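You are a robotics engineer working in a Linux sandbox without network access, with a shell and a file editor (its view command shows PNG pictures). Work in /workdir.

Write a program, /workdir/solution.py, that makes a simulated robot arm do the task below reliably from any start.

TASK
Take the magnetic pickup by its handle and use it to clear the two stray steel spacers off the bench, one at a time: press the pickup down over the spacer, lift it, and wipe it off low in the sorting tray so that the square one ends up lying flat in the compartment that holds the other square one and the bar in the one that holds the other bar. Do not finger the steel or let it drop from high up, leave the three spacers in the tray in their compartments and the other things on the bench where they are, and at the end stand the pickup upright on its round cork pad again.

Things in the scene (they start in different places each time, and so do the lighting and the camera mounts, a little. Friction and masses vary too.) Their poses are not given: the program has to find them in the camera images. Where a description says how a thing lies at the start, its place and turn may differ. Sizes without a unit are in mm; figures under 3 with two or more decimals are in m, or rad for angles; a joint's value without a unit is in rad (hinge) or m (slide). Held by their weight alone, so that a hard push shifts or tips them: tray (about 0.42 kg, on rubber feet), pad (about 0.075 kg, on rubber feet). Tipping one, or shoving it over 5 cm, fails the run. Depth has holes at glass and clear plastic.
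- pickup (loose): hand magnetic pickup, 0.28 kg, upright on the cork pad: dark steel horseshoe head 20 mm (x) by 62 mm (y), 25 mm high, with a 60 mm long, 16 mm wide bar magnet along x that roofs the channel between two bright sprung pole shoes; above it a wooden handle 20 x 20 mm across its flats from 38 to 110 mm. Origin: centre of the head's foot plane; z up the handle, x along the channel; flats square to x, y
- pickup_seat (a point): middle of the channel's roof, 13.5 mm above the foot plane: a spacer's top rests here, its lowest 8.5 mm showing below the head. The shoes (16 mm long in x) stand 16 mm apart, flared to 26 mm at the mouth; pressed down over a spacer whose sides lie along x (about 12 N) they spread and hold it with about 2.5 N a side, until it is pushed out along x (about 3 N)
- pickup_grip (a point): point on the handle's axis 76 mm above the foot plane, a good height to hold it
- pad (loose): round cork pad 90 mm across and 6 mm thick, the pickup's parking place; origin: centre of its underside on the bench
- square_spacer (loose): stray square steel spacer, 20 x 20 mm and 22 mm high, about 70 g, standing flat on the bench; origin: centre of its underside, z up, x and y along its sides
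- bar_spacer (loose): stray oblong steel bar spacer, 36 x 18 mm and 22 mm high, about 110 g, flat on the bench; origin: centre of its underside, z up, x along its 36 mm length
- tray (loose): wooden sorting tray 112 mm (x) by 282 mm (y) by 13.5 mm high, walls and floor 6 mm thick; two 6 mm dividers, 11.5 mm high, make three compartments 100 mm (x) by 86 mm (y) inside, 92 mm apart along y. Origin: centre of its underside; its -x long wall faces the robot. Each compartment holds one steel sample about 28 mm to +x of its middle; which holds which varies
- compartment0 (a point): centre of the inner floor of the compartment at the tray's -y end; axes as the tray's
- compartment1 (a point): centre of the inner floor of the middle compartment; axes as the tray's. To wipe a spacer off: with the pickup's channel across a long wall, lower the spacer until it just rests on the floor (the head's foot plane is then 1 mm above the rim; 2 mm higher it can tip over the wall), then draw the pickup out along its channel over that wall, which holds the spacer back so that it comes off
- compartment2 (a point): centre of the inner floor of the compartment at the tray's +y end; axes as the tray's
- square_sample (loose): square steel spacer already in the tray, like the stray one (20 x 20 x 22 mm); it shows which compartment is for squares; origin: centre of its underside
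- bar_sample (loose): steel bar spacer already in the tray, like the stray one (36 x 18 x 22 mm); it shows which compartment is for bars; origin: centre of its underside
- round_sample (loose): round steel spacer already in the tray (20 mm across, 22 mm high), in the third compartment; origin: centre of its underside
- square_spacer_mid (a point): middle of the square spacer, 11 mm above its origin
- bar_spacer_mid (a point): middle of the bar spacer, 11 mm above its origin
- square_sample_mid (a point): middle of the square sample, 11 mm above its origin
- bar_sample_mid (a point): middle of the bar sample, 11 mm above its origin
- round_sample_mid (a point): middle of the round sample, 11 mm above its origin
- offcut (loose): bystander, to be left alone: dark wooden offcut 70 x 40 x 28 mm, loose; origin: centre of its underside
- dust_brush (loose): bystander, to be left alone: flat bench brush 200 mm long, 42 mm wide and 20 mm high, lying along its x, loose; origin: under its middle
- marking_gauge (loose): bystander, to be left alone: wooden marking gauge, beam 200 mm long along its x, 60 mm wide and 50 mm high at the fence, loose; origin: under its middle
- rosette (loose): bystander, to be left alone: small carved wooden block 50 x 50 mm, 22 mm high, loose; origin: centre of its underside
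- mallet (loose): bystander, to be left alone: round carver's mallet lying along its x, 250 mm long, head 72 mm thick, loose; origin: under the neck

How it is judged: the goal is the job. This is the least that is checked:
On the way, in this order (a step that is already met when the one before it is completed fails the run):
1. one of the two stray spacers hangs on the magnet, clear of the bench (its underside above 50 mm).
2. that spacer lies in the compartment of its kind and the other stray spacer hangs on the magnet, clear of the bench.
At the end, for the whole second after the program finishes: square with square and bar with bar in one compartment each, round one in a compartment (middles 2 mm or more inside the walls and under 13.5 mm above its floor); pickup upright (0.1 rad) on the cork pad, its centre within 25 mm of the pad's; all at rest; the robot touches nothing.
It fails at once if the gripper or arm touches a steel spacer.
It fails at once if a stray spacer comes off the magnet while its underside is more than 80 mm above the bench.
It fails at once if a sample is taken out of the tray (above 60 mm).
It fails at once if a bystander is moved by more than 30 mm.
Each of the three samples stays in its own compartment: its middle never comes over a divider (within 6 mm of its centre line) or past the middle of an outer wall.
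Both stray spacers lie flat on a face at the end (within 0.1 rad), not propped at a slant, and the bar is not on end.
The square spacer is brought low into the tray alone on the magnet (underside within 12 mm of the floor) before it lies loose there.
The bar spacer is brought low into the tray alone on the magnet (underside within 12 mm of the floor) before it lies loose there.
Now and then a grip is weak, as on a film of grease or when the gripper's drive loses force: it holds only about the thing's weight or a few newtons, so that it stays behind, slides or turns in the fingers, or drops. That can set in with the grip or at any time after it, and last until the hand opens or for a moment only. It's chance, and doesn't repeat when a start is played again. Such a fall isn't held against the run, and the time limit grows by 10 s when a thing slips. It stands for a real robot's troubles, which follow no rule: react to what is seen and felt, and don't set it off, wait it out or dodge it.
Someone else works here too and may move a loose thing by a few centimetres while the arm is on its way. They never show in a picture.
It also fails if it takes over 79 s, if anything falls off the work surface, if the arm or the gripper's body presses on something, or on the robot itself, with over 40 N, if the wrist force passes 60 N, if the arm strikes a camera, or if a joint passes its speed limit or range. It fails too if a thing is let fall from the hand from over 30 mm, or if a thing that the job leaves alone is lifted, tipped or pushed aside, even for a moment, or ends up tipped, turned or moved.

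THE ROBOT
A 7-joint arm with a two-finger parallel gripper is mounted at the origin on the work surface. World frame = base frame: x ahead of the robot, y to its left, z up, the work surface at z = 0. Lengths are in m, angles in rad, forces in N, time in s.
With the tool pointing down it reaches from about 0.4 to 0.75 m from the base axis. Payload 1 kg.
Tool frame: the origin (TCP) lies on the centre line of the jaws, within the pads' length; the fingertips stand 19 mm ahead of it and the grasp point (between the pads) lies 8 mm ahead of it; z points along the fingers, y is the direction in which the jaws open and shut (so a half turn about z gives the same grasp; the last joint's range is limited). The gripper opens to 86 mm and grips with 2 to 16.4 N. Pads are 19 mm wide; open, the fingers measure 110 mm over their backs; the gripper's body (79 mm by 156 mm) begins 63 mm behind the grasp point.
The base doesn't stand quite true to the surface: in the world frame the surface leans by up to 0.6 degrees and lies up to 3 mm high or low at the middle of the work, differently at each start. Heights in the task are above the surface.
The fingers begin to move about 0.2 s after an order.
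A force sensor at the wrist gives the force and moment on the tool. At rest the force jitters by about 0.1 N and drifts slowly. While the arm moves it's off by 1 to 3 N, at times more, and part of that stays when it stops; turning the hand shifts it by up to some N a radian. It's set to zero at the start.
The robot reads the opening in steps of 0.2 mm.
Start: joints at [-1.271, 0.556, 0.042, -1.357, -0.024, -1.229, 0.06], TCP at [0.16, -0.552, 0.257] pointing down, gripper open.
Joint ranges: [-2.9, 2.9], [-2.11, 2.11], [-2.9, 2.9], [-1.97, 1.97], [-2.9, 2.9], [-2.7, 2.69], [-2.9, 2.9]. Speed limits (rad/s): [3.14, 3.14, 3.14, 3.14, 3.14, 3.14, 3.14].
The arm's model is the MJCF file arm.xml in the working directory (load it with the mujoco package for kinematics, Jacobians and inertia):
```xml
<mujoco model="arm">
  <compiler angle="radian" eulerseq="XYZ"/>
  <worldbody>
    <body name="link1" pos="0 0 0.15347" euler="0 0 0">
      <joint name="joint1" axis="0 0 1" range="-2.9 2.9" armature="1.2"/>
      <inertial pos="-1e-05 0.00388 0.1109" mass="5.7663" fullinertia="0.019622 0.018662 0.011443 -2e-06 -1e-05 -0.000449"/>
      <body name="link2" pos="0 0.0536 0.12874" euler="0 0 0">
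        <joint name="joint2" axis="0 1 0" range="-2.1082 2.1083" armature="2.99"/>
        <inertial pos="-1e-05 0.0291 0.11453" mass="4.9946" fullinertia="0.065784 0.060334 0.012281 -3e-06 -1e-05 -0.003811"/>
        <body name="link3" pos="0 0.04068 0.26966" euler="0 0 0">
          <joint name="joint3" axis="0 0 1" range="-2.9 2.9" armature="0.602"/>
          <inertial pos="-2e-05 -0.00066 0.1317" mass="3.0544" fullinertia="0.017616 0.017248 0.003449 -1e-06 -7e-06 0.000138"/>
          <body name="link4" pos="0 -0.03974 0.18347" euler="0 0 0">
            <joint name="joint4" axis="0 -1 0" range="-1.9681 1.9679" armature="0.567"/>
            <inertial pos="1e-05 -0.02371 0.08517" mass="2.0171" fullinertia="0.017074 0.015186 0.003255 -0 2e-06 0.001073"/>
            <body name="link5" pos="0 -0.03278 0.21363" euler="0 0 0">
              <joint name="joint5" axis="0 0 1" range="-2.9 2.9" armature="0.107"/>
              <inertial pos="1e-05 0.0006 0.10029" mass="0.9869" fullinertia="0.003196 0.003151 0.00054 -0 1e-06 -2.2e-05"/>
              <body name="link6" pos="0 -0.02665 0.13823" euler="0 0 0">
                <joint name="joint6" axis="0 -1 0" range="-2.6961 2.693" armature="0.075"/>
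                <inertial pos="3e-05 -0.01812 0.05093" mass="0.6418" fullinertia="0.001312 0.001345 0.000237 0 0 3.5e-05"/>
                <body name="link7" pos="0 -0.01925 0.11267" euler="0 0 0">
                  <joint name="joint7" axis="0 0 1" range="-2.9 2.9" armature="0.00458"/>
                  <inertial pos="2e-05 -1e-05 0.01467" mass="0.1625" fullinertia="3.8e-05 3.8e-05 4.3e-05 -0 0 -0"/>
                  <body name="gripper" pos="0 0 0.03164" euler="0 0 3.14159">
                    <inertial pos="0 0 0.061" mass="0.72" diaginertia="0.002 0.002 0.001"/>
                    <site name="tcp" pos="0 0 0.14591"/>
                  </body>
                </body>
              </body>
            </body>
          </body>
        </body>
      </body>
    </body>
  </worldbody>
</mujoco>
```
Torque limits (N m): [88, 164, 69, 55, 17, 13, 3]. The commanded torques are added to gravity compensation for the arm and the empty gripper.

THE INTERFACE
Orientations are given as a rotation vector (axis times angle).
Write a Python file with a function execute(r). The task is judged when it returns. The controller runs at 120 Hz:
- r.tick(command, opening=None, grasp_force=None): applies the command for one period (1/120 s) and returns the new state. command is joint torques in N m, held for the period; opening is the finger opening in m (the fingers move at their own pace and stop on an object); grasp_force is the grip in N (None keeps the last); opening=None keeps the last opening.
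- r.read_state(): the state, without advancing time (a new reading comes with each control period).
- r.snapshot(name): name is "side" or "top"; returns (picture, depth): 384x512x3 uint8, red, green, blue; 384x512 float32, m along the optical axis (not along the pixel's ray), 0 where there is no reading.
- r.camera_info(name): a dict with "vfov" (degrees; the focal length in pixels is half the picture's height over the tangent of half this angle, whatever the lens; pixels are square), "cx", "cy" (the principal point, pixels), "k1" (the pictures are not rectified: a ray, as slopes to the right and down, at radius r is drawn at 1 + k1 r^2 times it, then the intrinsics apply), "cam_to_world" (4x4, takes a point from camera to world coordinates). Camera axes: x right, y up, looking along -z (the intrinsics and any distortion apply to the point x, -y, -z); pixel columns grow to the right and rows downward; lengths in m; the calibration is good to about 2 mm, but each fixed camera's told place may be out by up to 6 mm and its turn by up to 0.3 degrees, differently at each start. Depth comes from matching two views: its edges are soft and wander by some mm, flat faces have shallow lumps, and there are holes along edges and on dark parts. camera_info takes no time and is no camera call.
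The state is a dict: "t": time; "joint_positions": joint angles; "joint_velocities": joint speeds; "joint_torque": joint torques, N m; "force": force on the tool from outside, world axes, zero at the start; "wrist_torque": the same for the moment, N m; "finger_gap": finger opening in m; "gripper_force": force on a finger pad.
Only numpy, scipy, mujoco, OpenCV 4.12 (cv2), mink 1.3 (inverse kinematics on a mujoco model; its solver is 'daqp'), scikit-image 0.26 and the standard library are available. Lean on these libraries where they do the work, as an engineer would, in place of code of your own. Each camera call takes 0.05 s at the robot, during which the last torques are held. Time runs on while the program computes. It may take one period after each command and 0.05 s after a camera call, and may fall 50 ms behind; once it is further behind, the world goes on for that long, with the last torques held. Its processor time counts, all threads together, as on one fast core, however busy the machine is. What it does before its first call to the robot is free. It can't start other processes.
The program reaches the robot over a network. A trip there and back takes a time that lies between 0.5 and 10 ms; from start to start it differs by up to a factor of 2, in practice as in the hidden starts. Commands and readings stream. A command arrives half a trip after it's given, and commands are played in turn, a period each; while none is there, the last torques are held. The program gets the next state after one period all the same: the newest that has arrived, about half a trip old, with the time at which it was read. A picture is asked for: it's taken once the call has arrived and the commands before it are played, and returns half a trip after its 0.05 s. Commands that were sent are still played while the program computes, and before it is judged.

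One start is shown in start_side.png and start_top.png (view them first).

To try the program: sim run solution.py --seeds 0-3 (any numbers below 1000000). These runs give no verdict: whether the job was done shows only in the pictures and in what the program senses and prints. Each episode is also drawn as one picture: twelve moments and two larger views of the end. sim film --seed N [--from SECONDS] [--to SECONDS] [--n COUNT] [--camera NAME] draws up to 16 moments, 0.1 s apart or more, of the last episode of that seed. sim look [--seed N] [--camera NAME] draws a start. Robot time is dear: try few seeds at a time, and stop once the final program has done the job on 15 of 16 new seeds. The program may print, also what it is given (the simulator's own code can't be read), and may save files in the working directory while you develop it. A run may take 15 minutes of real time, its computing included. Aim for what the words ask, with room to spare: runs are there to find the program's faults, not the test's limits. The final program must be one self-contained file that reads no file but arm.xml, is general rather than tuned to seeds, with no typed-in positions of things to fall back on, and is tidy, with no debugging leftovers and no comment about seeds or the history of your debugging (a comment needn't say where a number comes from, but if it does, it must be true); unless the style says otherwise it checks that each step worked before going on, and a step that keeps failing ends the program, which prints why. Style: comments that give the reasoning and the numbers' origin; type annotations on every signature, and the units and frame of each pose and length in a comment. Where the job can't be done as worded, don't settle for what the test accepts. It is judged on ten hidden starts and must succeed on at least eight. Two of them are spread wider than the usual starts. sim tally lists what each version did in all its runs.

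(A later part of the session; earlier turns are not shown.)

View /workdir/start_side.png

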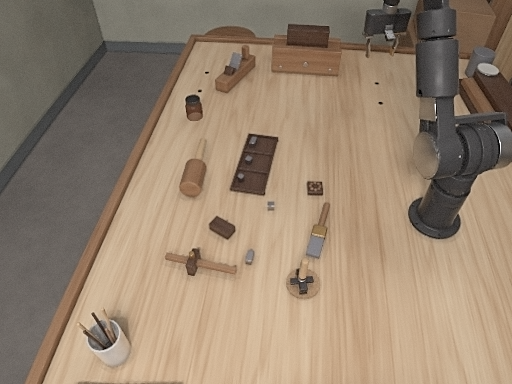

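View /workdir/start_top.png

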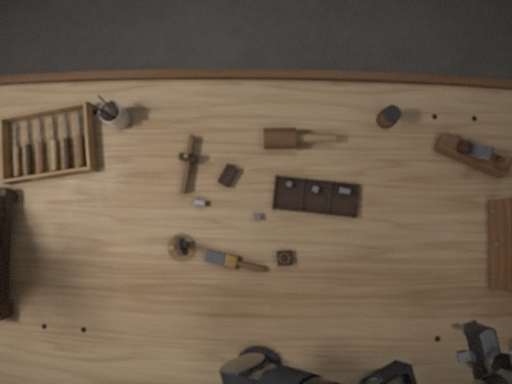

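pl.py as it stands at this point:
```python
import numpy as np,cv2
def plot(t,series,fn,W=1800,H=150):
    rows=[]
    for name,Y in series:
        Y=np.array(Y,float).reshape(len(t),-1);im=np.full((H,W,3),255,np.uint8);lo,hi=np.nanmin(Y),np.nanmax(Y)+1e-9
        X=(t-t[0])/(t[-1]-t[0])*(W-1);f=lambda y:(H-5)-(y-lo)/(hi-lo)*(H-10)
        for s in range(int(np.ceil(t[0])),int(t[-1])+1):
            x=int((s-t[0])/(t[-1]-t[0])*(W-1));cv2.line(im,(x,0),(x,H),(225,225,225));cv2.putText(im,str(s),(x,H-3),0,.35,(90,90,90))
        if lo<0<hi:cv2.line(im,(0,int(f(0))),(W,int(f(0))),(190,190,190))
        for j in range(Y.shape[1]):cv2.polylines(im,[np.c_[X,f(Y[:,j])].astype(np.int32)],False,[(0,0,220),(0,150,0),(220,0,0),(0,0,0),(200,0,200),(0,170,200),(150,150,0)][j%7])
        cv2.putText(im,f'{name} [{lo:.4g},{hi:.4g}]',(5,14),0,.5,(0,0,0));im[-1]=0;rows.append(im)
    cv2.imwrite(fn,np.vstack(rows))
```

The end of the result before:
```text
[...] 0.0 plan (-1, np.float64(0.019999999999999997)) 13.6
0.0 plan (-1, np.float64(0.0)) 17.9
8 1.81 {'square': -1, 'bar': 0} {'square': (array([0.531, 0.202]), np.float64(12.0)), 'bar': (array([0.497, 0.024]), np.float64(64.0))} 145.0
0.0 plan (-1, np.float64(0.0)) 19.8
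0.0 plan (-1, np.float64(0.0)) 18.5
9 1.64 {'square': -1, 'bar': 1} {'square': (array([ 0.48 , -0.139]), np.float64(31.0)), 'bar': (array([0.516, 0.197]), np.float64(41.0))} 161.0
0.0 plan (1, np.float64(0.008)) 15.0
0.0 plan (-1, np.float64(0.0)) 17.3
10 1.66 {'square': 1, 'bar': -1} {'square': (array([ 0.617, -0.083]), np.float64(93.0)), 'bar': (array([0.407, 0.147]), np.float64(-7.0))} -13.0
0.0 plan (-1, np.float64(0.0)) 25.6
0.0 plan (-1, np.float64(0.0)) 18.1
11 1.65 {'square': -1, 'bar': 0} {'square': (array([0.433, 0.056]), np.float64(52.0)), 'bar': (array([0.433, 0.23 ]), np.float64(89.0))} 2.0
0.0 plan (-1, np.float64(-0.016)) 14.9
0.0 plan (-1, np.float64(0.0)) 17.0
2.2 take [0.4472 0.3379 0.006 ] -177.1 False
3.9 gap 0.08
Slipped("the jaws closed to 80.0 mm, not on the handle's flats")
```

```bash
cd /workdir; sim run dev.py --seeds 0-1
cat > lg.py <<'E'
import sys,pickle,numpy as np,mujoco
from pl import plot
m=mujoco.MjModel.from_xml_path('arm.xml');D=mujoco.MjData(m)
def fk(q): D.qpos[:]=q;mujoco.mj_kinematics(m,D);return D.site_xpos[0].copy()
L,shots,info=pickle.load(open(f'data/r{sys.argv[1]}.pkl','rb'))
if len(sys.argv)>2:L=L[(L[:,0]>float(sys.argv[2]))&(L[:,0]<float(sys.argv[3]))]
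t=L[:,0];qd,q,v,tau=[L[:,1+7*i:8+7*i] for i in range(4)];p=np.array([fk(a) for a in q]);pd=np.array([fk(a) for a in qd])
plot(t,[('z',p[:,2]),('xy',p[:,:2]-p[0,:2]),('e',((p-pd)*1e3).clip(-4,4)),('F',L[:,29:32]-(L[0,29:32] if len(sys.argv)>2 else 0)),('M',L[:,32:35]),('gap',L[:,35]),('gf',L[:,36]),('fr',L[:,37:44]/L[0,37:44]),('v',v)],'pics/p.png',H=170)
E
```

```text
seed 0: ran (43.03 s, 2.95 s of it while the program computed)
  peaks (forces smoothed over 0.04 s; joint_speed as a share of its limit): {'wrist_N': 16.2, 'joint_speed': 0.65}
  printed:
    5.1 take [0.5302 0.4133 0.006 ] -40.7 False
    6.8 gap 0.019952
    9.3 seat [-0.3  2.3  0.1] [ 0.6  1.8 -1.3] 0.6 (248, 34) 3195 0.76
    9.4 stray [0.4896 0.0628 0.    ] [50.5 51.4] 0.1
    12.3 press -0.6 [ 1.3 -0.1]
    13.9 seat [0.8 1.3 0.4] [0.2 1.5 0.1] 0.5 (270, 32) 3504 0.77
    14.0 lifted 0 38
    14.0 plan (-1, np.float64(0.0)) 13.7
    15.7 seat [-4.3 -1.2  1.3] [-0.8 -4.4 -1. ] 1.0 (133, 29) 1868 0.8
    15.8 tray [0.3 4.7] 0.0
    15.8 plan (-1, np.float64(0.0)) 12.9
    17.9 floor True 1.8
    19.3 wiped 0.1
    20.6 seat [ 0.7 -0.9  0.4] [ 0.3 -1.1  0.3] 2.9 (122, 37) 2099 0.79
    20.7 tray [ 0.5 -3.8] 0.0
    20.7 left (20, 0)
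    22.5 seat [-0.8 -0.1  0.2] [ 0.5 -0.5 -0.4] -1.2 (225, 49) 3172 0.79
    22.6 stray [0.569  0.0264 0.    ] [141.4 141. ] 0.1
    25.5 press -0.6 [ 1.9 -0.3]
    27.0 seat [-0.  0. -0.] [-0.  0. -0.] -0.0 (234, 41) 3079 0.79
    27.1 lifted 0 58
    27.1 plan (-1, np.float64(0.0)) 13.3
    28.8 seat [-0.3  0.  -0.6] [ 0.4  0.4 -0.1] 1.8 (212, 23) 2098 0.79
    28.8 tray [-1.1  7.2] -0.1
    28.8 plan (-1, np.float64(0.0)) 13.3
    31.1 floor True 0.2
    32.8 wiped 0.1
    34.1 seat [2.1 0.3 0.6] [-0.9 -1.7 -1.1] 4.6 (160, 38) 2791 0.76
    34.2 tray [ 0.7 -6.2] 0.2
    34.2 left (45, 2)
    37.2 seat [-0.8 -0.8  1.6] [ 1.  -1.6  0.1] -0.2 (326, 47) 4743 0.71
    39.6 pad [ 0.2 -0.3 -0.3]
    41.6 end (327, 26)
    41.6 done 93217
seed 1: ran (39.9 s, 2.74 s of it while the program computed)
  peaks (forces smoothed over 0.04 s; joint_speed as a share of its limit): {'wrist_N': 16.57, 'joint_speed': 0.66}
  printed:
    4.8 take [0.5263 0.4265 0.006 ] -177.1 False
    6.4 gap 0.019952
    9.6 seat [ 1.7  5.6 -3.1] [-3.6  4.9 -2.6] -2.1 (291, 29) 3626 0.74
    9.7 stray [0.3961 0.1454 0.    ] [101.4 100.8] 0.3
    12.7 press -4.3 [ 0.4 -0.1]
    13.9 seat [-1.9 -1.7  1.1] [ 1.9 -2.1 -0.3] -0.7 (298, 30) 3849 0.77
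    14.0 lifted 0 63
    14.0 plan (-1, np.float64(0.0)) 17.8
    15.6 seat [ 0.  -0.2  0.6] [ 0.3 -0.4  0.5] -0.4 (203, 32) 1781 0.8
    15.6 tray [0.6 8.8] 0.3
    15.6 plan (-1, np.float64(0.0)) 18.4
    17.4 floor True 1.4
    19.1 wiped 0.3
    20.0 seat [-3.8  0.2  0.4] [ 0.7 -3.  -2.3] 3.7 (143, 27) 2198 0.78
    20.1 tray [-0.3 -3.3] -0.0
    20.1 left (49, 0)
    21.6 seat [-1.4  0.3 -0.3] [ 0.5 -0.5 -1.3] -2.6 (223, 38) 3986 0.81
    21.7 stray [ 0.5822 -0.0378  0.    ] [62.9 62. ] 0.1
    24.6 press -1.1 [ 1.9 -0.3]
    25.8 seat [-0.9 -0.9  0.8] [ 0.7 -1.3  0.2] -1.4 (243, 36) 2978 0.82
    25.9 lifted 0 28
    25.9 plan (-1, np.float64(0.016)) 16.1
    27.5 seat [-0.7  0.3 -0.9] [-0.3 -0.1 -1.1] 2.2 (125, 40) 1498 0.8
    27.5 tray [-1.  -8.6] -0.3
    27.5 plan (-1, np.float64(0.024)) 15.4
    29.3 floor True 1.3
    30.7 wiped -0.2
    31.6 seat [-0.8 -0.   0. ] [ 0.1 -0.7 -0.4] 0.6 (126, 38) 2039 0.79
    31.6 tray [-0.4  0.1] -0.2
    31.6 left (20, 0)
    34.7 seat [-3.9 -1.6  1.2] [ 0.6 -3.6 -2.5] -3.7 (290, 46) 4551 0.72
    36.9 pad [ 0.3 -0.1 -2.1]
    38.6 end (304, 42)
    38.6 done 18402
seed 0 drawn, picture: /workdir/pics/film_15_0.png
seed 1 drawn, picture: /workdir/pics/film_15_1.png
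2 run
```

```bash
cd /workdir; python lg.py 18402; cp pics/p.png pics/p1.png; python lg.py 18402 10.5 20
```

View /workdir/pics/film_15_0.png

View /workdir/pics/p1.png

View /workdir/pics/p.png

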